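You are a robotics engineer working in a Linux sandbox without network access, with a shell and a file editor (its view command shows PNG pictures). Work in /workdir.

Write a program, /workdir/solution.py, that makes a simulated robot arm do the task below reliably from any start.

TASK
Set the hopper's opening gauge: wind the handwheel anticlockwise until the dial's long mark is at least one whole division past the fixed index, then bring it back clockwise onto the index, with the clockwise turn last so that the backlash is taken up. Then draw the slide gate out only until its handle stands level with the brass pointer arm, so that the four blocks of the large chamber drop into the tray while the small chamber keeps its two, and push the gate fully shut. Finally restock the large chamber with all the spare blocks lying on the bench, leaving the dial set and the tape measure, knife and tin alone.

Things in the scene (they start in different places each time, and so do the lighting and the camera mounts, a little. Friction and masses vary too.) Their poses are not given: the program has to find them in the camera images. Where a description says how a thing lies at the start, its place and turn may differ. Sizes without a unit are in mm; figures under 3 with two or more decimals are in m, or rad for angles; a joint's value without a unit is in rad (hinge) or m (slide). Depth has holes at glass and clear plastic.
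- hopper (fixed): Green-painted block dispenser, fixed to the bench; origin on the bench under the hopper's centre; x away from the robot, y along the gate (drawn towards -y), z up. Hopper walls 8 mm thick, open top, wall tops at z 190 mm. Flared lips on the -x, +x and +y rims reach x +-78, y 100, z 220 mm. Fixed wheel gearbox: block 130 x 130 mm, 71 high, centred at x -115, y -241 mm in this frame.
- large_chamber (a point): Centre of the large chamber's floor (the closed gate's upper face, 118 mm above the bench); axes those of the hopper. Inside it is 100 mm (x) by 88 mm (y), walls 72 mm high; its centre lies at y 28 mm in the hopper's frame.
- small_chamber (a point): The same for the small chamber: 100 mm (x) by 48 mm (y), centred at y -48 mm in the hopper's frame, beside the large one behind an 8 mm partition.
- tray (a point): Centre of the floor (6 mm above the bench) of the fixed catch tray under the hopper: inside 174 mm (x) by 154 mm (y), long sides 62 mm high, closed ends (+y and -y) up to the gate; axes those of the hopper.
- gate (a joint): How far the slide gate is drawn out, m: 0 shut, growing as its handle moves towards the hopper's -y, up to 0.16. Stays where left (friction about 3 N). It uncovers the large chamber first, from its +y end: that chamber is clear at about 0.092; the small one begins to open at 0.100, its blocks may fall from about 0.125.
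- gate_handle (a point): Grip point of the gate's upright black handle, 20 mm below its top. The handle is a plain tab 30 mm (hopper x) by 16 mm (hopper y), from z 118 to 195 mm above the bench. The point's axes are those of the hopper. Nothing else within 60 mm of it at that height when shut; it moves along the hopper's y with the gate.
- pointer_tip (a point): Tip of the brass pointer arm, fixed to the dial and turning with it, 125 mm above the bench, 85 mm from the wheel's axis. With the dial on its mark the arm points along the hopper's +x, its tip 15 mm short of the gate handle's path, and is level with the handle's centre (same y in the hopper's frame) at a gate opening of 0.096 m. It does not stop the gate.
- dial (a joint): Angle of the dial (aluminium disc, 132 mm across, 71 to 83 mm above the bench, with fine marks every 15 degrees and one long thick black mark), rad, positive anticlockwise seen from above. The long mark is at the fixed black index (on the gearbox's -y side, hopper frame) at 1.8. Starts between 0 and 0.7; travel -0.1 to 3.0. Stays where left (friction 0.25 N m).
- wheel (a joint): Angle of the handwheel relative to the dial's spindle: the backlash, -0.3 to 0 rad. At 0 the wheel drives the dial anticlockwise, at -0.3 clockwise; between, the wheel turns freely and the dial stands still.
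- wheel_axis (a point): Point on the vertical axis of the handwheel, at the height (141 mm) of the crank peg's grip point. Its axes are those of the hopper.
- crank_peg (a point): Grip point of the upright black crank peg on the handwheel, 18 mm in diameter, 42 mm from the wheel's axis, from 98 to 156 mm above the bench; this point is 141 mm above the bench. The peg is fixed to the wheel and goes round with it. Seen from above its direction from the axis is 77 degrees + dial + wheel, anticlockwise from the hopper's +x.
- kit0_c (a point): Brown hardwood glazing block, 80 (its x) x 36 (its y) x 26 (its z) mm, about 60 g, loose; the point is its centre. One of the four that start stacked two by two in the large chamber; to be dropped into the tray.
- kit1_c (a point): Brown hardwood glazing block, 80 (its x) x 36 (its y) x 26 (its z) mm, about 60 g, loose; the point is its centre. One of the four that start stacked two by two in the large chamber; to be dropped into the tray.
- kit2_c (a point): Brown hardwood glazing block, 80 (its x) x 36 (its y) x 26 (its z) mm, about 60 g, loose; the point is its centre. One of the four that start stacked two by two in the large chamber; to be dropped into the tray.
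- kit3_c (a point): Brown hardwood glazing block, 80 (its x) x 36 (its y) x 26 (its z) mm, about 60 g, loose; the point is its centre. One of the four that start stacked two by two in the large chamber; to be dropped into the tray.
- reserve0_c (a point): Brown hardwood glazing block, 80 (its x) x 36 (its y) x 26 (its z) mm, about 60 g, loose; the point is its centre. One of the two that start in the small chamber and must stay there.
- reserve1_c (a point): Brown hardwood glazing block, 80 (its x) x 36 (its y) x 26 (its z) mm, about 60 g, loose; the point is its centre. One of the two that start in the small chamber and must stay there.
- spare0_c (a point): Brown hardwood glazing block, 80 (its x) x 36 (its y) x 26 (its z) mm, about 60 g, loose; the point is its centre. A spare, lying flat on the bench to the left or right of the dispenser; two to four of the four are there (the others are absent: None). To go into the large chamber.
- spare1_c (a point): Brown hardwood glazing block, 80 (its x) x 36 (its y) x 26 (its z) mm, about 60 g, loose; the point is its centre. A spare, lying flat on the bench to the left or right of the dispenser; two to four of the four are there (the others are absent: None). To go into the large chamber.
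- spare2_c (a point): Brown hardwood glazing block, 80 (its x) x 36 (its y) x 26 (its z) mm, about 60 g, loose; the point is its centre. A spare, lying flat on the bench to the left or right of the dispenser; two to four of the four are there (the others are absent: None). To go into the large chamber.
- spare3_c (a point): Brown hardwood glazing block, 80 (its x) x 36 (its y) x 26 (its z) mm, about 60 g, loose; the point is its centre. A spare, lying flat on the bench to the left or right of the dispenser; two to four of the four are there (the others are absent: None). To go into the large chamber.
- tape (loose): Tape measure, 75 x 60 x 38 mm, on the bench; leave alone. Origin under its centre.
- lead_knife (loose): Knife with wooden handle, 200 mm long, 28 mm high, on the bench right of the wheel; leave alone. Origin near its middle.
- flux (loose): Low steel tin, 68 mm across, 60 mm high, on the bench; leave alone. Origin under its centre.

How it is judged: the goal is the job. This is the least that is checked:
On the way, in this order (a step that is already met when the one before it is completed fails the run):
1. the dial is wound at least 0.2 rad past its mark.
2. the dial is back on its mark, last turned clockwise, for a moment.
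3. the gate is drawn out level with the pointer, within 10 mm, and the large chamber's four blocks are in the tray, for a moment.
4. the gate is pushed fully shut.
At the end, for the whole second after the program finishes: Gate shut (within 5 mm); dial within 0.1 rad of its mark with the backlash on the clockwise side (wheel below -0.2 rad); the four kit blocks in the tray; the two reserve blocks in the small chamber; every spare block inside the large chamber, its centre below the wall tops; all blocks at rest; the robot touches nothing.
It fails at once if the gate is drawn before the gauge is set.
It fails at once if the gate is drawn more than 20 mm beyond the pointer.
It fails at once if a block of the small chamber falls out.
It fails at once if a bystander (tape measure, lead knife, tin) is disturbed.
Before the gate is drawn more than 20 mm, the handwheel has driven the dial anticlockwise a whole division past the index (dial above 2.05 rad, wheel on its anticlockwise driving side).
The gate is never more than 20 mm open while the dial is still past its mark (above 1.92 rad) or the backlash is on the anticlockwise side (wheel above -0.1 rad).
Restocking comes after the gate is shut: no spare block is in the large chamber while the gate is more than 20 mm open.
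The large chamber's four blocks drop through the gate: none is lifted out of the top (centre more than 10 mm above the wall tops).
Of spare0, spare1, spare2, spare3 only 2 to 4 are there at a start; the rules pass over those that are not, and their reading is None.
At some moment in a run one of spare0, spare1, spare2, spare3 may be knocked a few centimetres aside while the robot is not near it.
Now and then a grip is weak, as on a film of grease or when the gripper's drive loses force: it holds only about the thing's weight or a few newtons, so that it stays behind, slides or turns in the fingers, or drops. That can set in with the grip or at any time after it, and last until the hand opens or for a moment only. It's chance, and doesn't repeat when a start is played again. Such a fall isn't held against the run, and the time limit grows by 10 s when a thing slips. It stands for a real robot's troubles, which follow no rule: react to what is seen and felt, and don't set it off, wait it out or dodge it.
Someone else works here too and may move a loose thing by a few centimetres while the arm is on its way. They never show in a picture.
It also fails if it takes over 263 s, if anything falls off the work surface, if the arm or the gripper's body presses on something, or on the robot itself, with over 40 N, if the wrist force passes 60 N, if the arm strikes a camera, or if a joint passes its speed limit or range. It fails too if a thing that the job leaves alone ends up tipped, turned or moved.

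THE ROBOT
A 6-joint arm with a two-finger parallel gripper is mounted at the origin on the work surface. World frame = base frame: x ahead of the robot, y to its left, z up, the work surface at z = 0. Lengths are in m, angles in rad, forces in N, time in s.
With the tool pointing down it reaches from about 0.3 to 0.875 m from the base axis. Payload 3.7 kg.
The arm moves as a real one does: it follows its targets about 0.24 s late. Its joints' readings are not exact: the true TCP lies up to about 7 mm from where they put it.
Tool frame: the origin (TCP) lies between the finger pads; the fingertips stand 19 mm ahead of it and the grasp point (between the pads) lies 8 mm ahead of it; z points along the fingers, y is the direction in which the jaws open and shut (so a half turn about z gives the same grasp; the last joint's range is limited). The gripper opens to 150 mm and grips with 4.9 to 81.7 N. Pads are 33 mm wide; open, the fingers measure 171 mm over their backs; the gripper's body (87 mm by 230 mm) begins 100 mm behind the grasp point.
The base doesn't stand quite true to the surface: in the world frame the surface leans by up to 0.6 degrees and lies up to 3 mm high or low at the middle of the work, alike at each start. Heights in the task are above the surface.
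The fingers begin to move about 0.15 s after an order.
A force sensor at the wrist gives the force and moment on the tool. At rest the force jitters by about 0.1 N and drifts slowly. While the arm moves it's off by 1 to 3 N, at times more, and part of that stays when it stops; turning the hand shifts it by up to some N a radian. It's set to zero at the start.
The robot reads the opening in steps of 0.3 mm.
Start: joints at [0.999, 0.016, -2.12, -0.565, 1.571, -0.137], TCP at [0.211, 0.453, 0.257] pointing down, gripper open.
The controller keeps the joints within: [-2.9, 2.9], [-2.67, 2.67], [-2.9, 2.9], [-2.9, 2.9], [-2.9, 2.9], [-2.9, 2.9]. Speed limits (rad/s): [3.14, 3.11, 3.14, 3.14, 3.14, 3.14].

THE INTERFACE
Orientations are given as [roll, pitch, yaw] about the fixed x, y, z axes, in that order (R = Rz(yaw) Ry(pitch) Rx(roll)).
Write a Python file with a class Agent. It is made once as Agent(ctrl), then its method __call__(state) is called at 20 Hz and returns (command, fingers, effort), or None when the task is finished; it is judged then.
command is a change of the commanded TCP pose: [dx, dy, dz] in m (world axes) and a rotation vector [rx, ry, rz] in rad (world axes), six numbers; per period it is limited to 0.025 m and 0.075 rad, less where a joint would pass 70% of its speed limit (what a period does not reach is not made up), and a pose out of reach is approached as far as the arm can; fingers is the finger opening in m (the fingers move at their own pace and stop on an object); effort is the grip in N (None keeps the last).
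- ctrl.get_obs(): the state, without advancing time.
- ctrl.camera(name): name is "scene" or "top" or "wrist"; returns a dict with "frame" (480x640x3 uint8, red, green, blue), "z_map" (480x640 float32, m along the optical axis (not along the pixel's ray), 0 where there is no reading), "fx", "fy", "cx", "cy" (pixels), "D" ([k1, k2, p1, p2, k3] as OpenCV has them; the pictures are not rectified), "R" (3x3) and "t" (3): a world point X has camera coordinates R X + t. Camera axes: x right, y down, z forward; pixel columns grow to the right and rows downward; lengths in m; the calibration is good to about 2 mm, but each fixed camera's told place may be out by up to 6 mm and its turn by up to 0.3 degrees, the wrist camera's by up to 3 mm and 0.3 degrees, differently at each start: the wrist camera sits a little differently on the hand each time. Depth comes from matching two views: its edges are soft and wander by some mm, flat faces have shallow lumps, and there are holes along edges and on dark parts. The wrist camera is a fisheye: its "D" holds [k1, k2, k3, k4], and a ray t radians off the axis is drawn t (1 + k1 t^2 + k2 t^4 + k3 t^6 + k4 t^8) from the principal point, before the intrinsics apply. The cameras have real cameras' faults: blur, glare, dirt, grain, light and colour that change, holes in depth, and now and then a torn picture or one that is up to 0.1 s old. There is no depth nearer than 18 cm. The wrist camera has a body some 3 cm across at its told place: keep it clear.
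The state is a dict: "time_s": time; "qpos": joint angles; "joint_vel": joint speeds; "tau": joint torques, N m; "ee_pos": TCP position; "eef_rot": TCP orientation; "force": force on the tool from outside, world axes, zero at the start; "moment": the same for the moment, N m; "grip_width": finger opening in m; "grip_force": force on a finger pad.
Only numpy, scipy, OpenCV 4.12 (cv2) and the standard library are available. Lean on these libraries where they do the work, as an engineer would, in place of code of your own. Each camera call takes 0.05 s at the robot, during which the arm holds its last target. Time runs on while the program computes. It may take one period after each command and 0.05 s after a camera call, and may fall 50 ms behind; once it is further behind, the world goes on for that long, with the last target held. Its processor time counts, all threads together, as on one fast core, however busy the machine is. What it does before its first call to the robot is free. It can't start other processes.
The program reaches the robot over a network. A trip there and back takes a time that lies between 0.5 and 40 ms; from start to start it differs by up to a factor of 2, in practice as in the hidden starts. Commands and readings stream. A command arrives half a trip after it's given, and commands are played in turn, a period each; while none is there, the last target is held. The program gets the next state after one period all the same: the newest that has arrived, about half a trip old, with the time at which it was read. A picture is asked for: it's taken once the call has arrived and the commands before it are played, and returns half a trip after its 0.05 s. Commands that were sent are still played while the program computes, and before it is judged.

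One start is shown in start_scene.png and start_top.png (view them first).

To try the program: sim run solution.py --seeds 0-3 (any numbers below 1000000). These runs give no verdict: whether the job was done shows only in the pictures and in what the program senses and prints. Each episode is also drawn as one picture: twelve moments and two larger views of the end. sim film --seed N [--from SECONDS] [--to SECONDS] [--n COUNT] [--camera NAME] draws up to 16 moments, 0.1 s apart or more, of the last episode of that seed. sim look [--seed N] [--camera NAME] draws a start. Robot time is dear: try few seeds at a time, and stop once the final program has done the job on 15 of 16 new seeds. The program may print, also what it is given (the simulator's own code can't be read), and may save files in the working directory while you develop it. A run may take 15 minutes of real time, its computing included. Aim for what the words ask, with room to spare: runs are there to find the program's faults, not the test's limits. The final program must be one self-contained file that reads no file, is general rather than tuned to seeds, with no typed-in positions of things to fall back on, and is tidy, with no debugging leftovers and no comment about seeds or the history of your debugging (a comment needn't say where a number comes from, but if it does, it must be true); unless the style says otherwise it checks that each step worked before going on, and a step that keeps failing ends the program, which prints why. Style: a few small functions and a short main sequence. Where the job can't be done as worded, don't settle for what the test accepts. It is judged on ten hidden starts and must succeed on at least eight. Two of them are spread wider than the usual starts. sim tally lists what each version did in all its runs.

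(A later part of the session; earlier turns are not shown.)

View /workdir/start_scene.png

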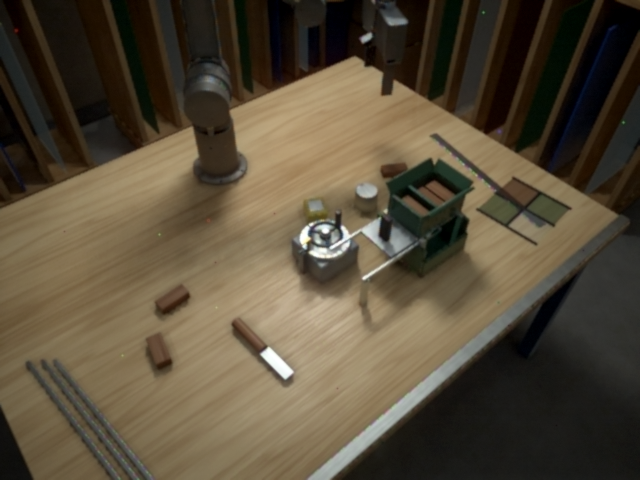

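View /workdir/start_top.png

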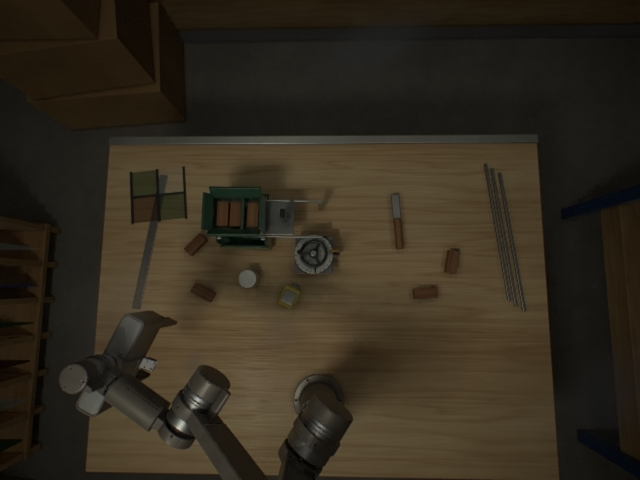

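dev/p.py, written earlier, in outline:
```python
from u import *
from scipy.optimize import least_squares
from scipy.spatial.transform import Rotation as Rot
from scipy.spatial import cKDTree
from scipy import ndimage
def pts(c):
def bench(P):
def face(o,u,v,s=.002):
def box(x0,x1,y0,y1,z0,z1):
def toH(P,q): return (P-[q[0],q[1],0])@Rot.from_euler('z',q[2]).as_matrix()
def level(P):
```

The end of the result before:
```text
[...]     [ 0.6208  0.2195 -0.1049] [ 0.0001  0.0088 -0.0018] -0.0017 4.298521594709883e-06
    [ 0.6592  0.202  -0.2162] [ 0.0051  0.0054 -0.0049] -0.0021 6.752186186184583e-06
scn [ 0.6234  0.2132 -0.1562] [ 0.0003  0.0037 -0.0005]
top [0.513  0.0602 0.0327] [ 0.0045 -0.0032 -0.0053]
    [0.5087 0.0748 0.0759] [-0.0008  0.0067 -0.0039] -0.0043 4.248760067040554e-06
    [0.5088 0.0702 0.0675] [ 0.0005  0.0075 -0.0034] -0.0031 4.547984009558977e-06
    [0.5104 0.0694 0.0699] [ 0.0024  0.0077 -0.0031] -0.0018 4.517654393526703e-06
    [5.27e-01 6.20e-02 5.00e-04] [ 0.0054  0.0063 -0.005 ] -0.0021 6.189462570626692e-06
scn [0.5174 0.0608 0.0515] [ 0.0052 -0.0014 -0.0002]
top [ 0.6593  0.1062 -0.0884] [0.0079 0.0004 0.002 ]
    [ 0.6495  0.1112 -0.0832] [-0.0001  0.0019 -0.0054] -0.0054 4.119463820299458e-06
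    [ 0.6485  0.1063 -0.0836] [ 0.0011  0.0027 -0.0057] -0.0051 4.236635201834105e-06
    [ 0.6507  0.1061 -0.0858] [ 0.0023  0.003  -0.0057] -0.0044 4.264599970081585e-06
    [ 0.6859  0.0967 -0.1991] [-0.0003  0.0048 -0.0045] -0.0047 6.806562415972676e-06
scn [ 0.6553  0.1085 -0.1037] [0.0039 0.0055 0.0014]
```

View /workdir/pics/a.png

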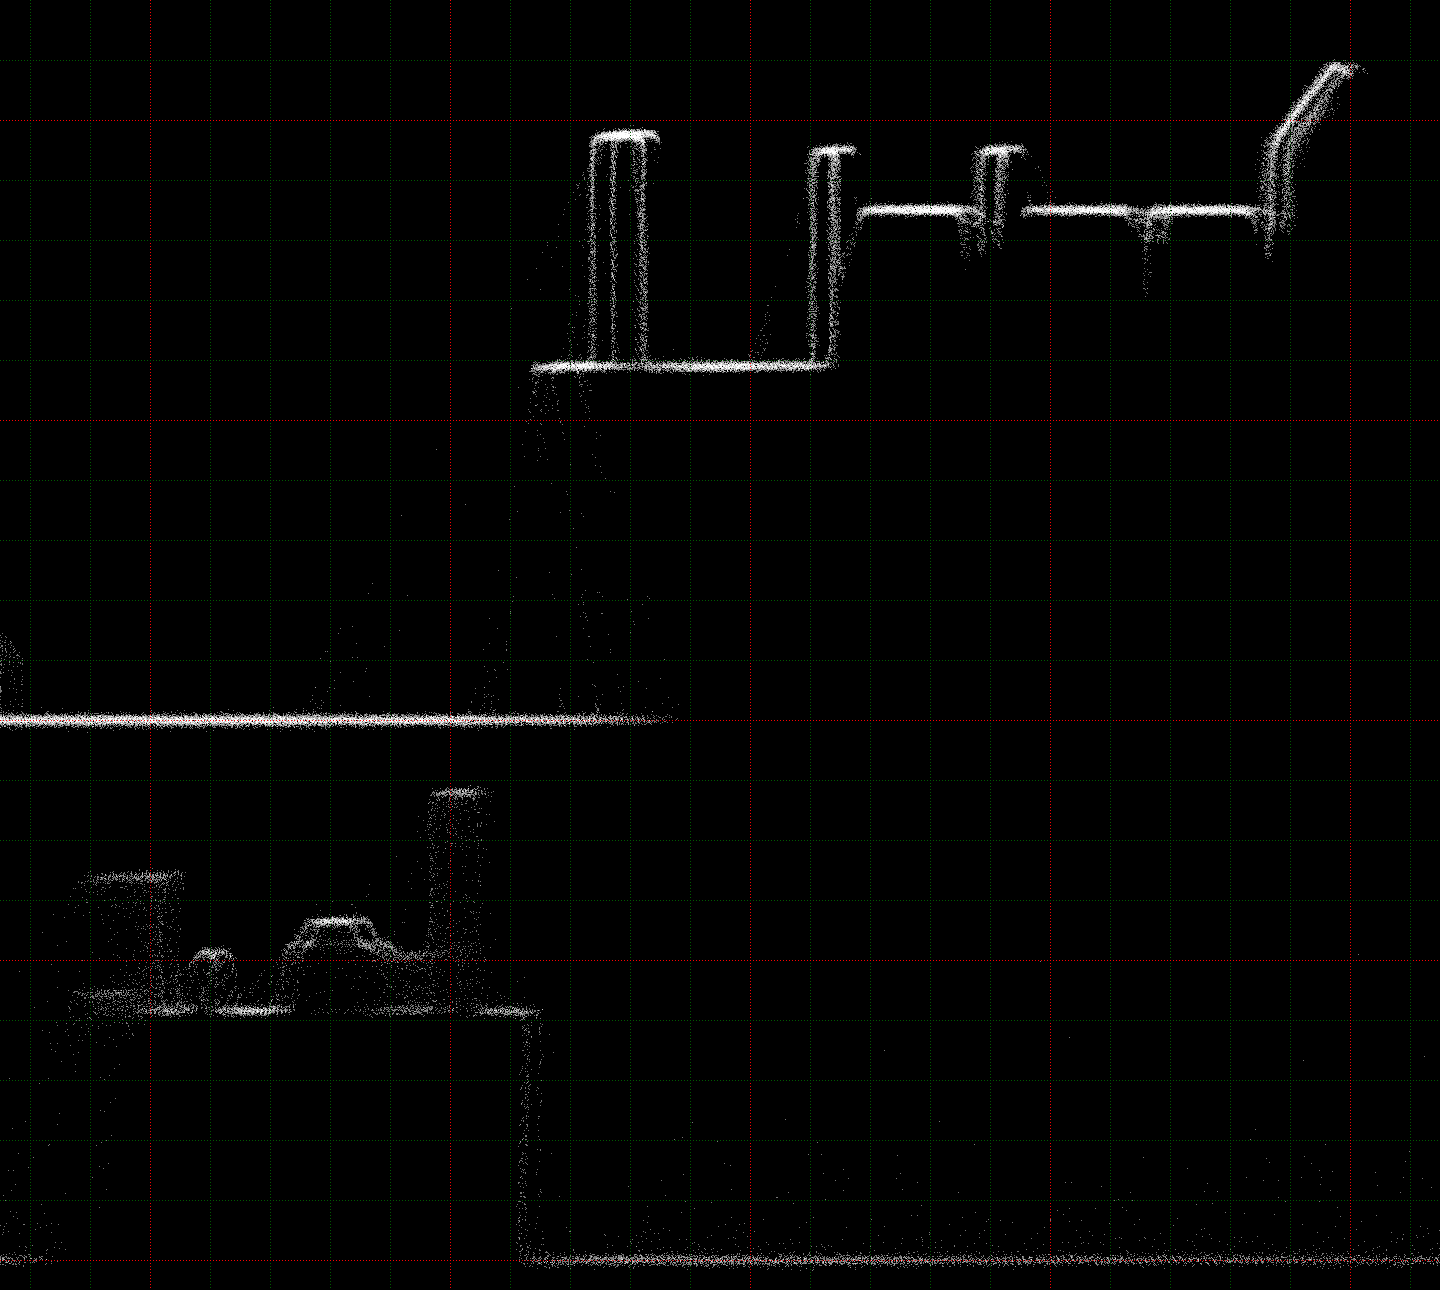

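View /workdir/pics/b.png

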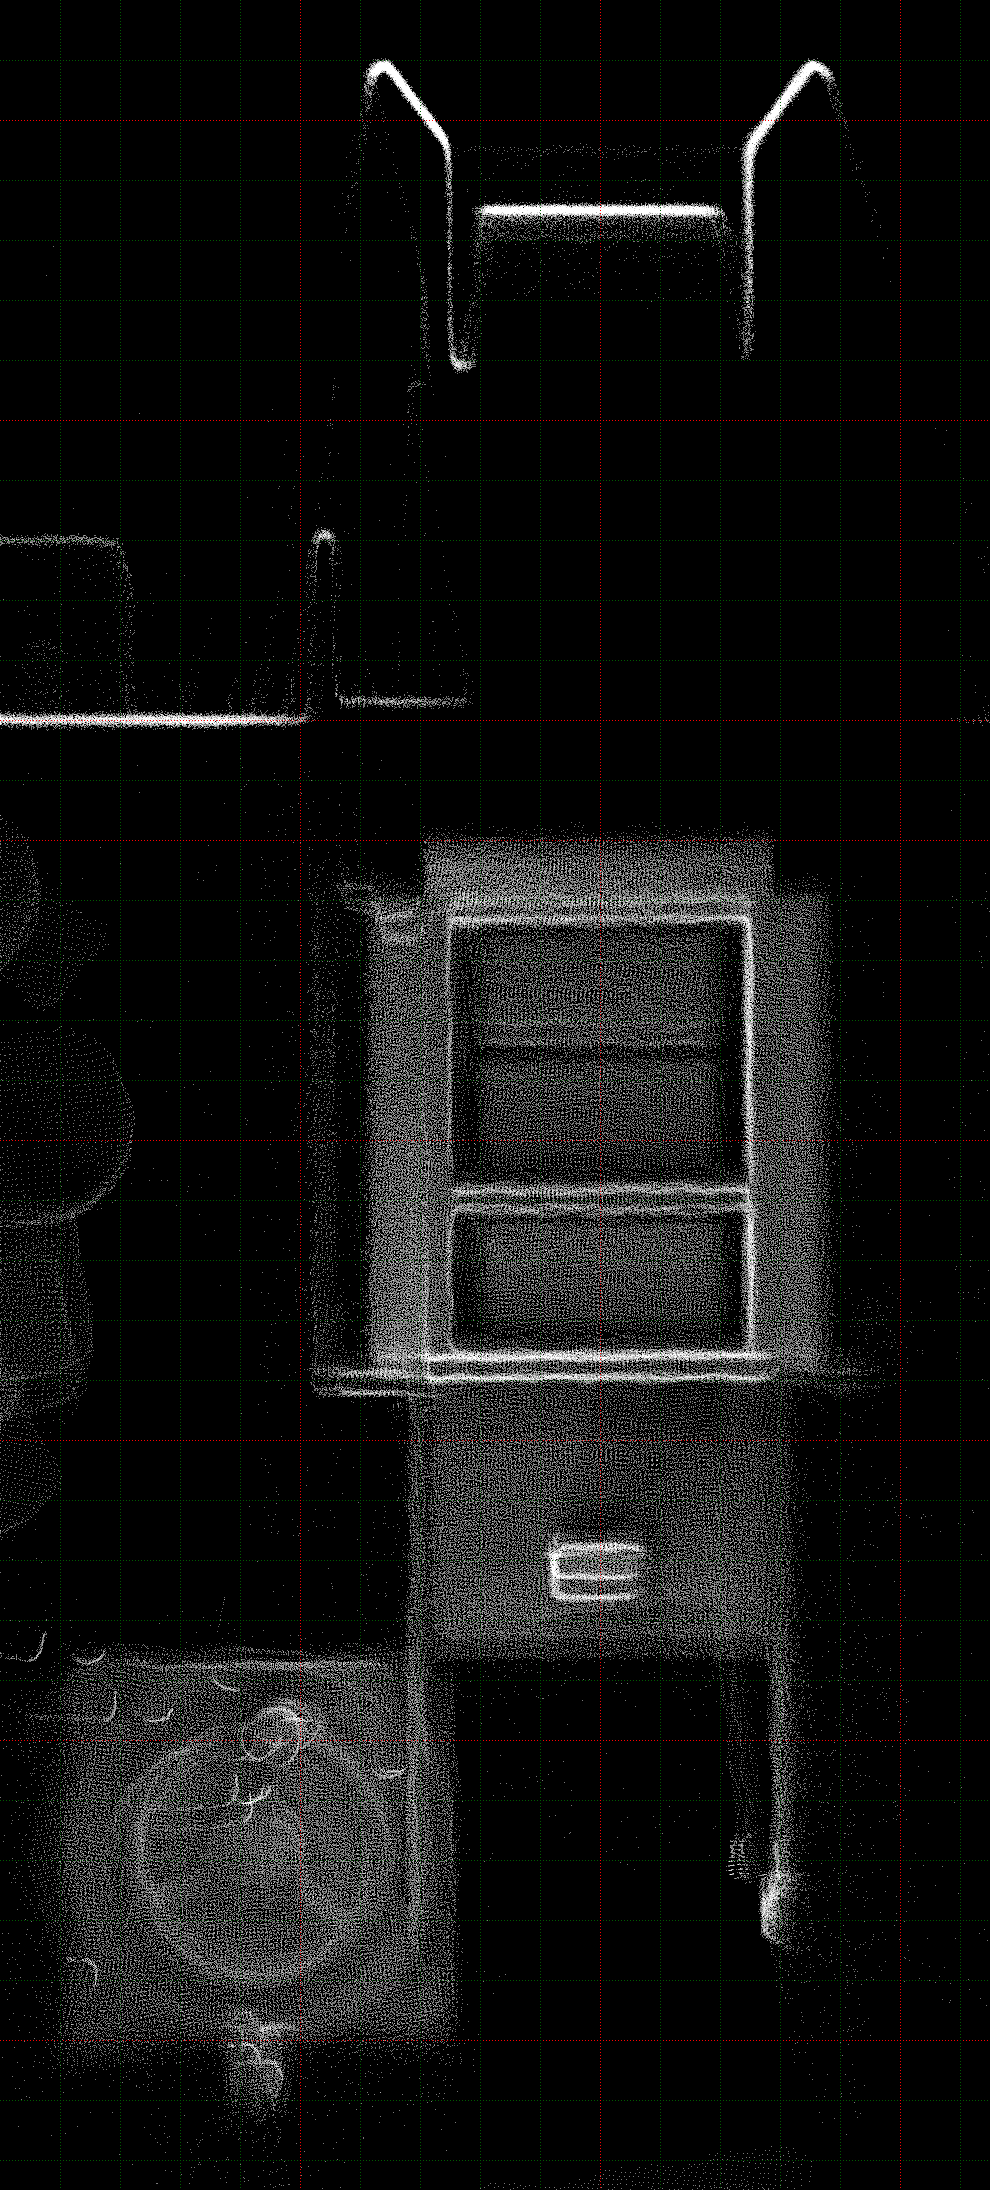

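```bash
cd /workdir; cat > dev/v4.py <<'E'
from p import *
im=np.zeros((900,1500,3),'u1')
for i,f in enumerate(sorted(glob.glob('data/c0*'))):
    d=pickle.load(open(f,'rb')); st=d['st']; c=d['wrist']
    R=Rot.from_euler('xyz',st['eef_rot']).as_matrix()
    P=(cloud(c)[c['z_map']>0]-st['ee_pos'])@R*1000
    if i==0: print('cam',(-c['R'].T@c['t']-st['ee_pos'])@R, c['R']@R)
    P=P[(abs(P[:,0])<30)&(abs(abs(P[:,1])-78)<20)&(abs(P[:,2])<35)]
    o=[]
    for s in(-1,1):
        Q=P[P[:,1]*s>0]; I=Q[(abs(Q[:,0])<9)&(abs(Q[:,2])<12)]
        y=np.median(I[:,1]); F=Q[(abs((Q[:,1]-y)*s-5)<2.5)&(Q[:,0]>8)&(abs(Q[:,2])<12)]
        o+=[len(I),y,len(F),np.median(F[:,0]), np.percentile(Q[(abs(Q[:,1]-y)<2)&(abs(Q[:,0])<9),2],97)]
    print(np.round(o,1), round((o[1]+o[6])/2,1), round(o[6]-o[1],1))
    if i<6:
        for p in P:
            s=np.sign(p[1]); u=int(60+(p[1]-s*78)*3+(s>0)*120+i*250)
            cv2.circle(im,(u,int(120-p[0]*3)),0,(255,255,255)); cv2.circle(im,(u,int(350+p[2]*3)),0,(255,255,255))
            cv2.circle(im,(int(60+p[0]*2+(s>0)*120+i*250),int(600+p[2]*2)),0,(255,255,255))
cv2.imwrite('pics/a.png',im[:700])
# body shape from fixed cameras
A=[]
for f in sorted(glob.glob('data/c0*')):
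    d=pickle.load(open(f,'rb')); st=d['st'];R=Rot.from_euler('xyz',st['eef_rot']).as_matrix()
    for k in('top','scene'):
        c=d[k];P=(cloud(c)[c['z_map']>0]-st['ee_pos'])@R*1000
        A.append(P[(abs(P[:,0])<130)&(abs(P[:,1])<150)&(P[:,2]>-230)&(P[:,2]<30)])
P=np.vstack(A); im=np.zeros((600,1800,3),'u1')
for p in P:
    im[int(500+p[2]*2),int(300+p[0]*2)]=255; im[int(500+p[2]*2),int(900+p[1]*2)]=255; im[int(300+p[0]*2),int(1500+p[1]*2)]=255
im[::100,::3]=(0,0,255); im[::3,::100]=(0,0,255)
cv2.imwrite('pics/b.png',im)
E
python3 dev/v4.py
```

View /workdir/pics/a.png

View /workdir/pics/b.png

```text
cam [ 0.06583822 -0.01518094 -0.18702677] [[-8.52891992e-05  9.99999986e-01  1.45314976e-04]
 [-9.78497759e-01 -5.34829956e-05 -2.06257443e-01]
 [-2.06257432e-01 -1.59781911e-04  9.78497750e-01]]
[156.  -74.5  61.   13.4  16.  238.   76.1  28.   14.2  15.1] 0.8 150.7
[179.  -76.9  62.   14.5  11.7 216.   73.5  39.   14.2  14.9] -1.7 150.4
[146.  -74.9  54.   13.7  16.  232.   75.7  46.   13.   15.4] 0.4 150.6
[108.  -75.5  50.   15.4  16.5 202.   75.6  38.   15.9  14.8] 0.1 151.1
[108.  -73.4  56.   18.   15.8 206.   75.9  29.   17.3  15.2] 1.2 149.3
[152.  -75.3  45.   15.9  16.1 238.   75.5  33.   16.   17.1] 0.1 150.8
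[166.  -74.3  54.   14.9  11.4 254.   76.9  37.   15.1  13.4] 1.3 151.2
[164.  -75.4  48.   15.5  12.9 205.   74.3  38.   15.9  13.5] -0.5 149.7
[174.  -75.9  62.   14.5  13.6 249.   75.3  36.   14.2  14.8] -0.3 151.2
[149.  -73.3  52.   15.8  15.8 218.   76.4  37.   15.6  15.3] 1.6 149.7
[130.  -76.7  54.   14.   16.4 223.   72.8  40.   13.8  16. ] -1.9 149.5
[172.  -74.2  52.   13.1  17.1 227.   76.9  34.   13.   17.1] 1.3 151.1
[110.  -75.5  44.   16.1  13.5 157.   75.5  38.   16.4  14.2] 0.0 151.0
[160.  -73.4  53.   15.9  13.1 227.   77.2  31.   15.1  13. ] 1.9 150.6
[151.  -74.2  50.   13.7  15.1 213.   76.1  50.   14.1  15.1] 0.9 150.3
[179.  -78.   44.   15.7  14.5 249.   72.7  41.   15.5  12.8] -2.6 150.7
[155.  -75.3  51.   14.4  14.  212.   74.9  37.   13.7  14.1] -0.2 150.2
[126.  -75.7  49.   17.5  11.8 191.   75.7  34.   16.8  14.9] -0.0 151.4
```

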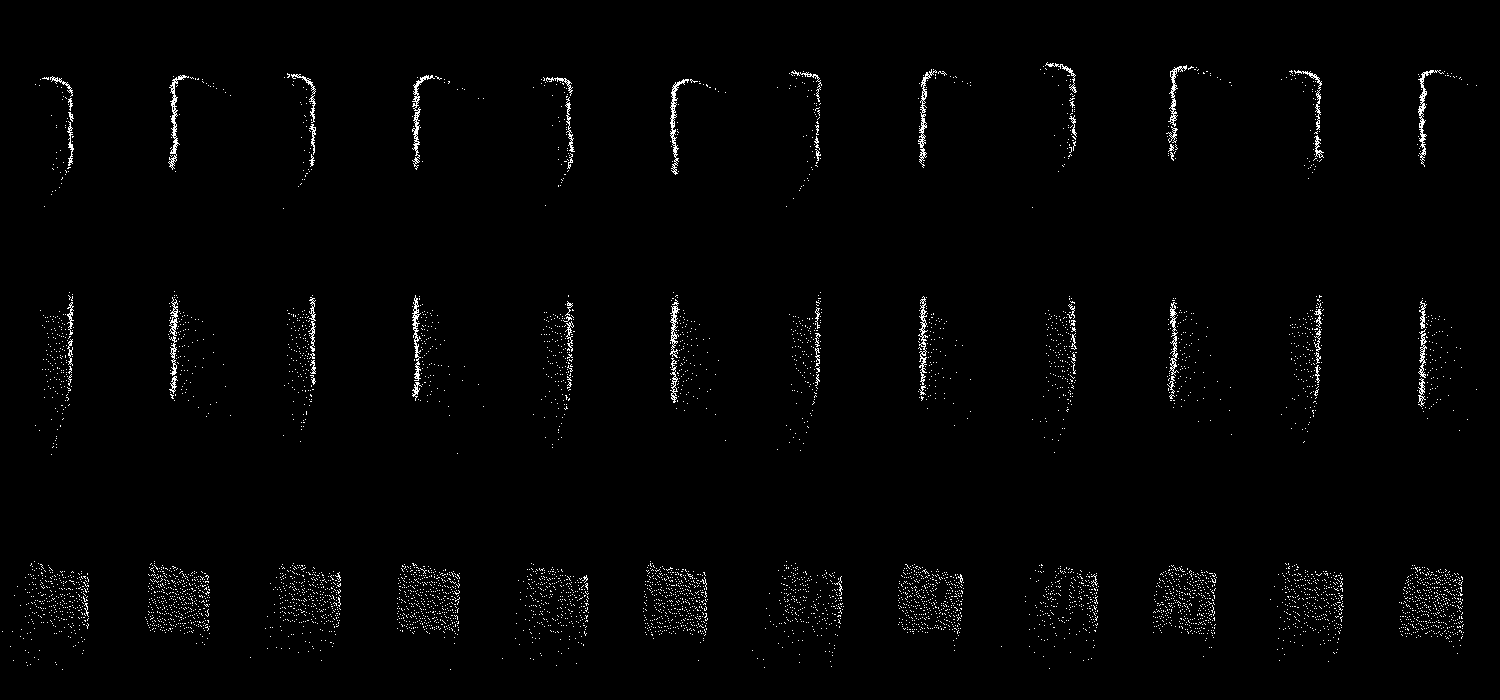

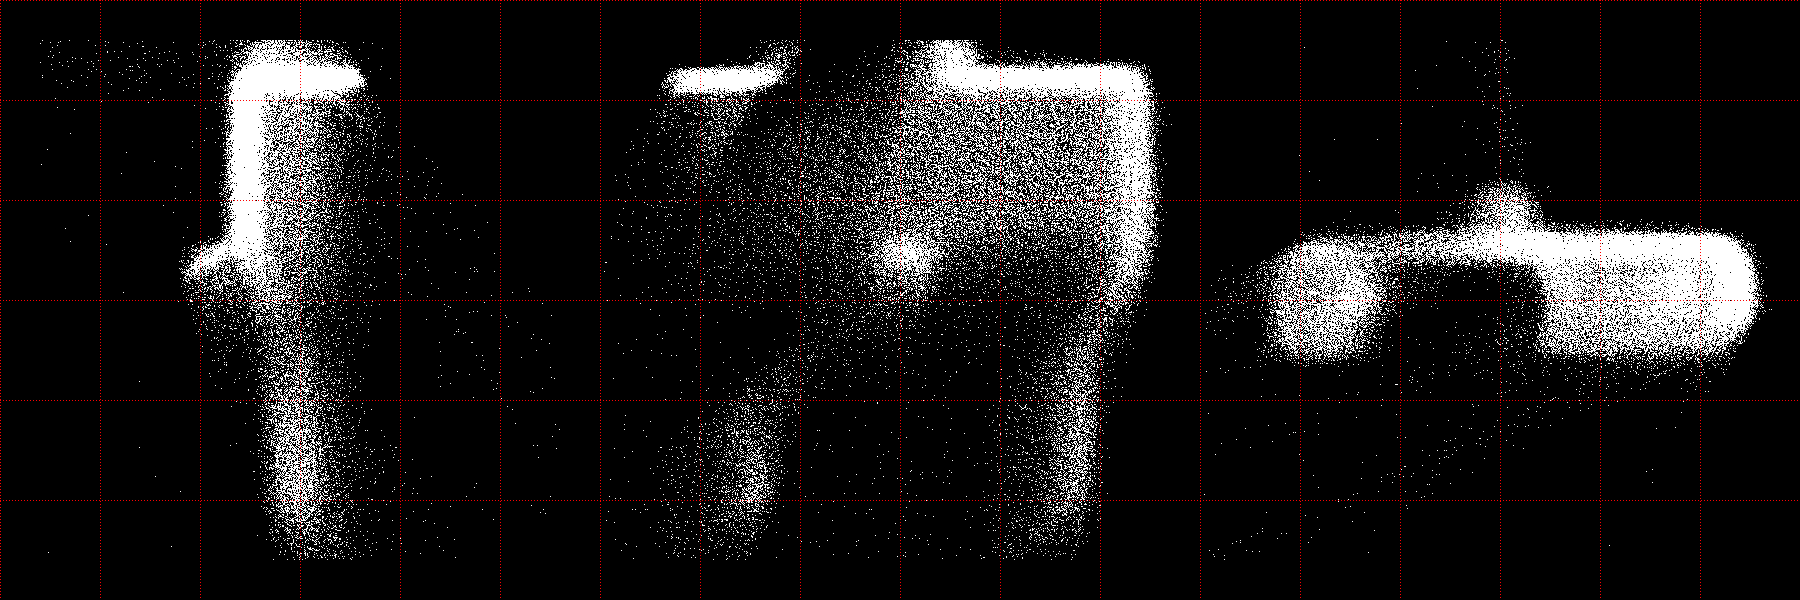

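```bash
cd /workdir; cat > dev/part1.py <<'E'
"""Set the hopper's gauge, dispense the large chamber and restock it with the spare blocks.

Lengths are in m unless a name or comment says mm. A pose is [x, y, z, roll, pitch, yaw] of the TCP,
with roll and pitch counted from pointing straight down. Every step that takes time is a generator
that yields one command per control period.
"""
import itertools
from typing import NamedTuple

import cv2
import numpy as np
from scipy import ndimage
from scipy.optimize import least_squares
from scipy.spatial import cKDTree
from scipy.spatial.transform import Rotation

MM = 0.001
PERIOD = 0.05

# Hand, in the tool frame
TIP = 0.019
FINGER = 0.0105
FULL_OPEN = 0.15
CAMERA = np.array([0.066, -0.015, -0.187])
TRAVEL_Z = 0.275

# Dispenser, in the hopper's frame
AXIS = np.array([-0.115, -0.241])
PEG_RADIUS = 0.042
PEG_PHASE = np.radians(77)
MARK = 1.8
DIVISION = np.radians(15)
BACKLASH = 0.3
HANDLE_SHUT_Y = -0.145
POINTER_LENGTH = 0.085
CHAMBER_Y = 0.028
CHAMBER_HALF = np.array([0.050, 0.044])
FLOOR_Z = 0.118
WALL_Z = 0.190

BLOCK = np.array([0.080, 0.036, 0.026])


class Failure(Exception):
    """A step that kept failing; it ends the program."""


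# ---------------------------------------------------------------- geometry

def wrap(angle):
    return (angle + np.pi) % (2 * np.pi) - np.pi


def unit(angle):
    return np.array([np.cos(angle), np.sin(angle)])


def tool_rotation(pose):
    return Rotation.from_euler("xyz", np.asarray(pose)[..., 3:] + [np.pi, 0, 0])


class Frame(NamedTuple):
    """A frame that stands on the bench, given in the world."""
    R: np.ndarray
    t: np.ndarray

    @property
    def yaw(self):
        return np.arctan2(self.R[1, 0], self.R[0, 0])

    def local(self, points):
        return (points - self.t) @ self.R

    def world(self, points):
        return np.asarray(points) @ self.R.T + self.t

    def moved(self, x, y, yaw):
        return Frame(self.R @ Rotation.from_euler("z", yaw).as_matrix(), self.world([x, y, 0]))

    def pose(self, x, y, z, yaw=0.0):
        return np.r_[self.world([x, y, z]), 0, 0, self.yaw + yaw]

    def view_pose(self, x, y, z, yaw=0.0):
        """The pose at height z that puts the wrist camera above (x, y)."""
        pose = self.pose(x, y, z, yaw)
        pose[:2] -= tool_rotation(pose).apply(CAMERA)[:2]
        return pose


def face(corner, u, v):
    """Rows of [point, normal] on a parallelogram given in mm; the normal is along u x v."""
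    a, b = np.meshgrid(*(np.linspace(0, 1, int(np.linalg.norm(w) / 3) + 2) for w in (u, v)))
    points = (corner + np.outer(a, u) + np.outer(b, v)) * MM
    normal = np.cross(u, v) / np.linalg.norm(np.cross(u, v))
    return np.c_[points, np.tile(normal, (len(points), 1))]


def box(x0, x1, y0, y1, z0, z1):
    """The top and sides of a box given in mm."""
    x, y, z = np.diag([x1 - x0, y1 - y0, z1 - z0])
    return np.vstack([face((x0, y0, z1), x, y), face((x0, y0, z0), x, z), face((x0, y1, z0), z, x),
                      face((x0, y0, z0), z, y), face((x1, y0, z0), y, z)])


DISPENSER = np.vstack([
    box(-58, -50, -80, 80, 118, 190), box(50, 58, -80, 80, 118, 190),        # walls
    box(-58, 58, 72, 80, 118, 190), box(-58, 58, -80, -72, 118, 190),
    box(-58, 58, -24, -16, 118, 190),                                        # partition
    face((-50, -80, 190), (0, 160, 0), (-23, 0, 30)),                        # lips
    face((50, -80, 190), (23, 0, 30), (0, 160, 0)),
    face((-58, 72, 190), (116, 0, 0), (0, 23, 30)),
    box(-95, -87, -85, 85, 0, 62), box(87, 95, -85, 85, 0, 62),              # tray
    box(-95, 95, -85, -77, 0, 110), box(-95, 95, 77, 85, 0, 110),
    box(-180, -50, -306, -176, 0, 71),                                       # gearbox
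])


# ---------------------------------------------------------------- perception

class View:
    """One picture, with its depth readings as world points and the bench plane fitted to them."""
    rays = {}

    def __init__(self, shot, mount_error=0.0):
        self.image, self.R, self.D = shot["frame"], np.array(shot["R"]), np.array(shot["D"], float)
        self.K = np.array([[shot["fx"], 0, shot["cx"]], [0, shot["fy"], shot["cy"]], [0, 0, 1]])
        self.eye = -self.R.T @ shot["t"] - mount_error
        depth = shot["z_map"].ravel()
        seen = np.flatnonzero(depth > 0)
        points = (self.pixel_rays()[seen] * depth[seen, None]) @ self.R + self.eye
        reach = np.hypot(points[:, 0], points[:, 1])
        self.points = points[(points[:, 0] > 0.1) & (reach > 0.2) & (reach < 0.95) & (points[:, 2] > -0.03)]
        self.bench = fit_bench(self.points)

    def pixel_rays(self):
        key = self.K.tobytes()
        if key not in View.rays:
            pixels = np.mgrid[:480, :640][::-1].reshape(2, -1).T[:, None].astype(float)
            lens = cv2.fisheye if len(self.D) == 4 else cv2
            flat = lens.undistortPoints(np.ascontiguousarray(pixels), self.K, self.D)[:, 0]
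            View.rays[key] = np.c_[flat, np.ones(len(flat))]
        return View.rays[key]

    def colours(self, points):
        """The wrist picture's colours at a 2-D array of world points."""
        seen = ((points - self.eye) @ self.R.T).reshape(-1, 1, 3)
        pixels = cv2.fisheye.projectPoints(seen, np.zeros(3), np.zeros(3), self.K, self.D)[0]
        pixels = pixels.reshape(*points.shape[:2], 2).astype(np.float32)
        return cv2.remap(self.image, pixels, None, cv2.INTER_LINEAR).astype(float)


def fit_bench(points):
    points = points[::11]
    design = np.c_[points[:, :2], np.ones(len(points))]
    plane = np.zeros(3)
    for band in (0.02, 0.008, 0.004):
        near = np.abs(design @ plane - points[:, 2]) < band
        plane = np.linalg.lstsq(design[near], points[near, 2], rcond=None)[0]
    return Frame(Rotation.from_rotvec([plane[1], -plane[0], 0]).as_matrix(), np.array([0, 0, plane[2]]))


def thin(points, count):
    return points[::len(points) // count + 1]


def mount_error(points):
    """The wrist camera's offset, from where it sees the open fingers (points in the tool frame)."""
    errors = []
    for side in (-1, 1):
        x, y, z = points.T
        finger = (np.abs(x) < 0.03) & (np.abs(side * y - FULL_OPEN / 2) < 0.02) & (np.abs(z) < 0.012)
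        pad = finger & (np.abs(x) < 0.009)
        if pad.sum() < 30:
            return np.zeros(3)
        pad_y = np.median(y[pad])
        front = finger & (x > 0.008) & (np.abs(side * (y - pad_y) - 0.005) < 0.0025)
        errors.append([np.median(x[front]) - 0.0155 if front.sum() > 10 else 0.0, pad_y, 0.0])
    return np.clip(np.mean(errors, axis=0), -0.004, 0.004)


def find_hopper(view):
    """The hopper's rough frame, from a fixed camera."""
    points = view.bench.local(view.points)
    points = points[(points[:, 2] > 0.04) & (points[:, 2] < 0.225) & (points[:, 0] > 0.3)]
    tall = points[points[:, 2] > 0.16]
    if len(tall) < 200:
        return None
    x, y = np.median(tall[:, :2], axis=0)
    tree, sample = cKDTree(DISPENSER[:, :3]), view.bench.world(thin(points, 600))
    guesses = [view.bench.moved(x, y - 0.005, yaw) for yaw in np.arange(-0.8, 0.81, 0.08)]
    best = min(guesses, key=lambda f: np.minimum(tree.query(f.local(sample), distance_upper_bound=0.03)[0], 0.03).sum())
    return fit_hopper(view, best)


def fit_hopper(view, guess):
    """Refine the hopper's frame by point-to-plane ICP on the faces turned towards the camera."""
    frame = view.bench.moved(*view.bench.local(guess.t)[:2], guess.yaw)
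    facing = np.sum((frame.local(view.eye) - DISPENSER[:, :3]) * DISPENSER[:, 3:], axis=1) > 0
    model = DISPENSER[facing]
    tree = cKDTree(model[:, :3])
    points = frame.local(view.points)
    near = np.all((points > [-0.2, -0.33, 0.03]) & (points < [0.12, 0.12, 0.225]), axis=1)
    sample = thin(view.points[near], 4000)
    for reach in (0.02, 0.015, 0.01, 0.007, 0.005, 0.004, 0.004):
        points = frame.local(sample)
        distance, index = tree.query(points, distance_upper_bound=reach)
        matched = np.isfinite(distance)
        if matched.sum() < 100:
            return None
        p, q, n = points[matched], model[index[matched], :3], model[index[matched], 3:]
        design = np.c_[n[:, :2], p[:, 0] * n[:, 1] - p[:, 1] * n[:, 0]]
        frame = frame.moved(*np.linalg.lstsq(design, np.sum((p - q) * n, axis=1), rcond=None)[0])
    return frame


def centre_on_wheel(view, hopper):
    """Shift the hopper's frame so that its wheel axis lies at the centre of the rim that is seen."""
    points = hopper.local(view.points) - [*AXIS, 0]
    rim = points[(np.abs(np.hypot(*points.T[:2]) - PEG_RADIUS) < 0.009) & (np.abs(points[:, 2] - 0.1) < 0.005)]
    if len(rim) < 100:
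        return hopper
    fit = least_squares(lambda c: np.hypot(*(rim[:, :2] - c[:2]).T) - c[2], [0, 0, PEG_RADIUS], loss="soft_l1", f_scale=0.002)
    return hopper.moved(*fit.x[:2], 0)


def read_peg(view, hopper):
    """dial + wheel, from the direction of the crank peg; the camera must be above the wheel's axis."""
    points = hopper.local(view.points) - [*AXIS, 0]
    peg = points[(np.abs(np.hypot(*points.T[:2]) - PEG_RADIUS) < 0.014) & (np.abs(points[:, 2] - 0.148) < 0.013)]
    if len(peg) < 20:
        return None
    angles = wrap(np.arctan2(peg[:, 1], peg[:, 0]) - PEG_PHASE - 1.3) + 1.3
    return np.percentile(angles, [10, 90]).mean()


def read_dial(view, hopper, low, high):
    """The dial's angle, between low and high, from its long black mark."""
    step = 0.005
    angles = np.arange(low - 0.2, high + 0.2, step)
    ring = AXIS + np.arange(0.053, 0.0635, MM)[:, None, None] * unit(angles - MARK - np.pi / 2).T
    grey = view.colours(hopper.world(np.dstack([ring, np.full(ring.shape[:2], 0.083)]))).mean(axis=2)
    shade = ndimage.gaussian_filter1d(np.log(grey + 5), 0.018 / step, axis=1)
    beside = int(0.085 / step)
    darkness = np.median(np.minimum(np.roll(shade, beside, 1), np.roll(shade, -beside, 1)) - shade, axis=0)
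    darkness[(angles < low) | (angles > high)] = 0
    peak = np.argmax(darkness)
    rival = darkness[np.abs(angles - angles[peak]) > 0.1].max()
    print("dial", round(angles[peak], 3), round(darkness[peak], 2), round(rival, 2))  #DBG
    return angles[peak] if darkness[peak] > max(0.08, 1.5 * rival) else None


def read_handle(view, hopper):
    """The y of the gate's handle."""
    x, y, z = hopper.local(view.points).T
    top = (np.abs(x) < 0.018) & (y < -0.11) & (y > -0.33) & (np.abs(z - 0.195) < 0.004)
    return np.percentile(y[top], [10, 90]).mean() if top.sum() > 20 else None


def chamber_points(view, hopper):
    """What is seen inside the large chamber, clear of its walls; x and y count from its centre."""
    points = hopper.local(view.points) - [0, CHAMBER_Y, 0]
    return points[np.all(np.abs(points[:, :2]) < CHAMBER_HALF - 0.007, axis=1) & (points[:, 2] < 0.235)]


# ---------------------------------------------------------------- motion

class Arm:
    """Keeps the commanded pose and the grip, and takes the pictures."""

    def __init__(self, ctrl):
        self.ctrl = ctrl
        self.state = ctrl.get_obs()
        self.target = self.pose
        self.opening, self.effort = FULL_OPEN, 20.0
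        self.mount_error = np.zeros(3)

    @property
    def pose(self):
        return np.r_[self.state["ee_pos"], wrap(self.state["eef_rot"] - np.array([np.pi, 0, 0]))]

    @property
    def width(self):
        return self.state["grip_width"]

    def command(self, pose):
        turn = (tool_rotation(pose) * tool_rotation(self.target).inv()).as_rotvec()
        change = np.r_[pose[:3] - self.target[:3], turn]
        self.target = np.array(pose)
        return change, self.opening, self.effort

    def wait(self, seconds):
        for _ in range(round(seconds / PERIOD)):
            yield self.command(self.target)

    def follow(self, path, seconds, limit=25.0, settle=0.5):
        """Ease along path(0..1). Stop and return False if the force changes by more than limit."""
        steps = int(max(seconds, 0.3) / PERIOD) + 1
        speed = np.sin(np.pi / 2 * np.minimum(1, np.minimum(np.arange(steps) + 0.5, np.arange(steps)[::-1] + 0.5) / 8))
        shares = np.r_[np.cumsum(speed) / speed.sum(), np.ones(round(settle / PERIOD))]
        rest = np.array(self.state["force"])
        for share in shares:
            if np.linalg.norm(self.state["force"] - rest) > limit:
                print("contact", self.state["time_s"], np.round(self.state["force"] - rest, 1), np.round(self.pose, 4))  #DBG
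                yield from self.halt()
                return False
            yield self.command(path(share))
        return True

    def halt(self):
        """Take back the part of the command that the arm has not yet followed."""
        start, here = self.target, self.pose
        here[5] = start[5] + wrap(here[5] - start[5])
        steps = int(max(np.linalg.norm(here[:3] - start[:3]) / 0.015, np.linalg.norm(here[3:] - start[3:]) / 0.06)) + 1
        for pose in np.linspace(start, here, steps + 1)[1:]:
            yield self.command(pose)
        yield from self.wait(0.3)

    def move(self, pose, speed=0.35, **options):
        start, change = self.target, pose - self.target
        seconds = max(np.linalg.norm(change[:3]) / speed, np.linalg.norm(change[3:]) / 1.2) + 0.3
        return (yield from self.follow(lambda share: start + share * change, seconds, **options))

    def shift(self, offset, speed=0.25, **options):
        return (yield from self.move(self.target + np.r_[offset, 0, 0, 0], speed, **options))

    def rise(self):
        if self.target[2] < TRAVEL_Z - 0.005:
            yield from self.shift([0, 0, TRAVEL_Z - self.target[2]], settle=0.1)

    def travel(self, pose, settle=0.5):
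        """Go up, across above everything on the bench, and down to pose."""
        yield from self.rise()
        above = np.r_[pose[:2], max(pose[2], TRAVEL_Z), pose[3:]]
        direct = pose[2] >= TRAVEL_Z
        arrived = yield from self.move(above, settle=settle if direct else 0.15)
        if not (arrived and (direct or (yield from self.move(pose, 0.25, settle=settle)))):
            raise Failure("the arm met something on its way")

    def fingers(self, opening, effort=None):
        """Move the fingers and wait until they stand still; return the opening they reach."""
        self.opening, self.effort = opening, effort or self.effort
        yield from self.wait(0.25)
        for _ in range(30):
            before = self.width
            yield from self.wait(0.1)
            if abs(self.width - before) < 0.0004:
                break
        return self.width

    def look(self, camera="wrist"):
        error = tool_rotation(self.target).apply(self.mount_error) if camera == "wrist" else 0.0
        return View(self.ctrl.camera(camera), error)

    def measure(self, what, read, camera="wrist"):
        """Take pictures until read(view) gives something."""
        for _ in range(6):
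            result = read(self.look(camera))
            if result is not None:
                return result
            yield from self.wait(0.2)
        raise Failure(f"cannot see {what}")

    def calibrate(self):
        points = np.vstack([self.look().points for _ in range(3)]) - self.pose[:3]
        self.mount_error = mount_error(tool_rotation(self.pose).inv().apply(points))


# ---------------------------------------------------------------- gauge

def locate_hopper(arm):
    rough = yield from arm.measure("the hopper", find_hopper, "top")
    yield from arm.travel(rough.view_pose(-0.02, -0.06, 0.29))
    return (yield from arm.measure("the hopper", lambda view: fit_hopper(view, rough)))


def inspect_wheel(arm, hopper):
    """Look down the wheel's axis; return the frame refitted there, dial + wheel, and the dial."""
    def read(view):
        frame = fit_hopper(view, hopper)
        if frame is None:
            return None
        f0 = frame  #DBG
        frame = centre_on_wheel(view, frame)
        print("wheel centre", np.round(hopper.local(f0.world([*AXIS, 0]))[:2] - AXIS, 4), np.round(hopper.local(frame.world([*AXIS, 0]))[:2] - AXIS, 4), round(frame.yaw - hopper.yaw, 4))  #DBG
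        crank = read_peg(view, frame)
        dial = None if crank is None else read_dial(view, frame, crank - 0.15, crank + BACKLASH + 0.15)
        return None if dial is None else (frame, crank, dial)

    return (yield from arm.measure("the handwheel", read))


def crank_pose(hopper, crank, z=0.154):
    """The hand on the peg, its jaws along the peg's path and its camera over the dial."""
    direction = PEG_PHASE + crank
    return hopper.pose(*(AXIS + PEG_RADIUS * unit(direction)), z, direction - np.pi)


def turn_crank(arm, hopper, crank, goal):
    """Turn until the dial reads goal, coming from one side only; return the crank's angle."""
    def turn(to):
        path = lambda share: crank_pose(hopper, crank + share * (to - crank))
        if not (yield from arm.follow(path, abs(to - crank) / 0.7 + 0.4, limit=35.0, settle=0.6)):
            raise Failure("the handwheel is jammed")

    clockwise = goal < crank
    aim = goal - BACKLASH + 0.12 if clockwise else goal
    for _ in range(5):
        yield from turn(aim)
        crank = aim
        dial = yield from arm.measure("the dial", lambda view: read_dial(view, hopper, crank - 0.3, crank + 0.6))
        left = dial - goal if clockwise else goal - dial
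        if left < (0.012 if clockwise else 0.08):
            return crank, dial
        aim = crank + (goal - dial) * (0.9 if clockwise else 1.0)
    return crank, dial


def set_gauge(arm, hopper):
    """Wind the dial past the index and bring it back onto it; return the dial's angle."""
    wound = False
    for attempt in range(4):
        arm.opening = 0.045
        yield from arm.travel(hopper.view_pose(*AXIS, 0.21, -np.pi / 2))
        frame, crank, dial = yield from inspect_wheel(arm, hopper)
        print(f"dial {dial:.3f} rad, wheel {crank - dial:.3f} rad")
        if wound and abs(dial - MARK) < 0.04 and crank - dial < -0.235:
            return dial
        if attempt == 3:
            break
        yield from arm.move(crank_pose(frame, crank, 0.21), settle=0.2)
        if not (yield from arm.move(crank_pose(frame, crank), 0.06, limit=10.0)):
            continue
        if abs((yield from arm.fingers(0.0, 15.0)) - 0.018) < 0.004:
            crank, dial = yield from turn_crank(arm, frame, crank, MARK + 1.8 * DIVISION)
            wound = dial > MARK + 1.3 * DIVISION
            if wound:
                yield from turn_crank(arm, frame, crank, MARK)
        yield from arm.fingers(0.045)
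    raise Failure("the dial will not stay on its mark")


# ---------------------------------------------------------------- gate

def slide_gate(arm, hopper, start, goal):
    """Take the handle at y = start, move it to y = goal, or until it meets resistance, and let go."""
    arm.opening = 0.045
    yield from arm.travel(hopper.pose(0, start, 0.235), settle=0.2)
    if (yield from arm.move(hopper.pose(0, start, 0.180), 0.06, limit=10.0)):
        if abs((yield from arm.fingers(0.0, 25.0)) - 0.016) < 0.004:
            shutting = goal >= HANDLE_SHUT_Y
            free = yield from arm.move(hopper.pose(0, goal - 0.005 * shutting, 0.180), 0.05, limit=20.0, settle=0.3)
            if shutting and free:
                yield from arm.move(hopper.pose(0, goal + 0.004, 0.180), 0.008, limit=12.0)
            yield from arm.wait(0.4)
        yield from arm.fingers(0.045)


def inspect_gate(arm, hopper):
    """Return the handle's y and whether anything lies in the large chamber."""
    yield from arm.travel(hopper.view_pose(0, -0.04, 0.29))

    def read(view):
        frame = fit_hopper(view, hopper)
        handle = frame and read_handle(view, frame)
        if handle is None:
            return None
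        inside = chamber_points(view, frame)
        print("gate", round(HANDLE_SHUT_Y - handle, 4), len(inside), np.sum(inside[:, 2] > FLOOR_Z + 0.008), np.percentile(inside[:, 2], [5, 50, 98]).round(3))  #DBG
        return handle, np.sum(inside[:, 2] > FLOOR_Z + 0.008) > 150

    return (yield from arm.measure("the gate's handle", read))


def dispense(arm, hopper, dial):
    """Draw the gate level with the pointer, see the blocks gone, and shut it."""
    pointer = AXIS[1] + POINTER_LENGTH * np.sin(dial - MARK)
    handle = HANDLE_SHUT_Y
    for extra in (0.001, 0.004, 0.005, 0.006):
        yield from slide_gate(arm, hopper, handle, pointer - extra)
        handle, loaded = yield from inspect_gate(arm, hopper)
        if abs(handle - pointer) < 0.008 and not loaded:
            break
    else:
        raise Failure("the large chamber does not empty with the handle at the pointer")
    for _ in range(3):
        yield from slide_gate(arm, hopper, handle, HANDLE_SHUT_Y)
        handle, _ = yield from inspect_gate(arm, hopper)
        if handle > HANDLE_SHUT_Y - 0.003:
            return
    raise Failure("the gate will not shut")

E
cat > dev/part2.py <<'E'
def restock(arm, hopper):
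    arm.opening = FULL_OPEN
    for x, y, z in ((-0.12, 0.25, 0.30), (-0.12, -0.48, 0.30)):
        yield from arm.travel(hopper.view_pose(x, y, z))
        arm.look()
E
cat > dev/part3.py <<'E'


# ---------------------------------------------------------------- main sequence

def job(arm):
    try:
        arm.calibrate()
        hopper = yield from locate_hopper(arm)
        dial = yield from set_gauge(arm, hopper)
        yield from dispense(arm, hopper, dial)
        yield from restock(arm, hopper)
        print("done")
    except Failure as failure:
        print(f"stopped: {failure}")


class Agent:
    def __init__(self, ctrl):
        self.arm = Arm(ctrl)
        self.steps = job(self.arm)

    def __call__(self, state):
        self.arm.state = state
        return next(self.steps, None)
E
cat > dev/wrap.py <<'E'

# ---- development logging
import pickle as _pk, time as _tm, builtins as _b, os as _os
_A=Agent; _now=[0]
def print(*a): _b.print('%6.1f'%_now[0],*a)
class _C:
    def __init__(s,c): s.c=c; s.shots=[]; s.a=None
    def get_obs(s): return s.c.get_obs()
    def camera(s,n):
        d=s.c.camera(n); s.shots.append((n,_now[0],d,s.a.arm.target.copy(),s.a.arm.mount_error.copy())); return d
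class Agent(_A):
    def __init__(s,c):
        s.cc=_C(c); s.cc.a=s; _A.__init__(s,s.cc); s.log=[]
    def __call__(s,st):
        _now[0]=st['time_s']
        try: r=_A.__call__(s,st)
        except Exception:
            import traceback; _b.print(traceback.format_exc()); r=None
        s.log.append(np.r_[st['time_s'],s.arm.pose,s.arm.target,st['force'],st['grip_width'],st['grip_force'],st['qpos']])
        if r is None or (st['time_s']>258 and not hasattr(s,'sv')):
            s.sv=1; f='data/r_%d_%d.pkl'%(_tm.time()%1e6,_os.getpid()%1000); _pk.dump((s.cc.shots,np.array(s.log)),open(f,'wb')); print(f)
        return r
E
cat > dev/build.sh <<'E'
cd /workdir; cat dev/part1.py dev/part2.py dev/part3.py > dev/full.py; grep -v '#DBG' dev/full.py > solution.py; cat dev/full.py dev/wrap.py > dev/dbg.py
E
sh dev/build.sh
cat > dev/t1.py <<'E'
from full import *
import pickle,glob,time
for f in sorted(glob.glob('data/c1*')):
    d=pickle.load(open(f,'rb')); t=time.time(); h=find_hopper(View(d['top'])); print(h.t.round(4),round(h.yaw,4),time.time()-t)
    for i,w in enumerate(d['w']):
        t=time.time(); v=View(w[0]); t1=time.time(); g=fit_hopper(v,h); t2=time.time(); g2=centre_on_wheel(v,g)
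        print('  ',g.t.round(4),round(g.yaw,4),g.world([*AXIS,0]).round(4),g2.world([*AXIS,0]).round(4),read_handle(v,g),round(t1-t,3),round(t2-t1,3))
        if i>1: c=read_peg(v,g2); print(c,read_dial(v,g2,c-.15,c+.45))
        if i==0: h=g
for f in sorted(glob.glob('data/c0*')):
    d=pickle.load(open(f,'rb')); h=find_hopper(View(d['top'])); g=fit_hopper(View(d['scene']),h); print(h.t.round(3),round(h.yaw,3),(g.t-h.t).round(3),round(g.yaw-h.yaw,3))
E
python3 dev/t1.py
```

```text
[ 0.6262  0.2691 -0.0018] 0.1861 0.19327068328857422
   [ 0.6253  0.2686 -0.0034] 0.1939 [ 0.5589  0.01   -0.0043] [ 0.5594  0.0121 -0.0043] -0.14349682790109602 0.053 0.047
   [ 0.6247  0.2685 -0.0025] 0.1973 [ 0.5592  0.0096 -0.0038] [ 0.5591  0.0119 -0.0037] -0.14335281611981637 0.013 0.044
   [ 0.6244  0.2692 -0.0016] 0.1998 [ 0.5596  0.0102 -0.0031] [ 0.5587  0.0109 -0.0031] -0.14579576106377748 0.014 0.046
dial 0.327 0.76 0.17
0.15159052604831713 0.3265905260483176
   [ 0.6253  0.2686 -0.0018] 0.1938 [ 0.5589  0.01   -0.0034] [ 0.5628  0.0103 -0.0033] -0.14943682107741282 0.012 0.039
dial 0.335 0.68 0.16
0.1601387848345015 0.335138784834502
[0.6319 0.2134 0.0019] -0.1093 0.1301569938659668
   [ 0.6201  0.22   -0.002 ] -0.1035 [ 0.4808 -0.0078 -0.0035] [ 0.4814 -0.0054 -0.0035] -0.14232467189919543 0.016 0.043
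   [ 0.6198  0.2198 -0.0007] -0.1031 [ 0.4806 -0.0081 -0.0026] [ 0.4824 -0.0067 -0.0026] -0.1435629015964014 0.014 0.05
   [6.196e-01 2.201e-01 3.000e-04] -0.1032 [ 0.4804 -0.0078 -0.0018] [ 0.4813 -0.0077 -0.0018] -0.14608208030309427 0.013 0.049
dial 0.287 0.83 0.05
0.03154143876498816 0.2865414387649887
   [ 6.201e-01  2.200e-01 -4.000e-04] -0.1035 [ 0.4808 -0.0078 -0.0024] [ 0.4841 -0.0061 -0.0024] None 0.015 0.042
Traceback (most recent call last):
  File "/workdir/dev/t1.py", line 8, in <module>
    if i>1: c=read_peg(v,g2); print(c,read_dial(v,g2,c-.15,c+.45))
                                                     ~^~~~
TypeError: unsupported operand type(s) for -: 'NoneType' and 'float'
```

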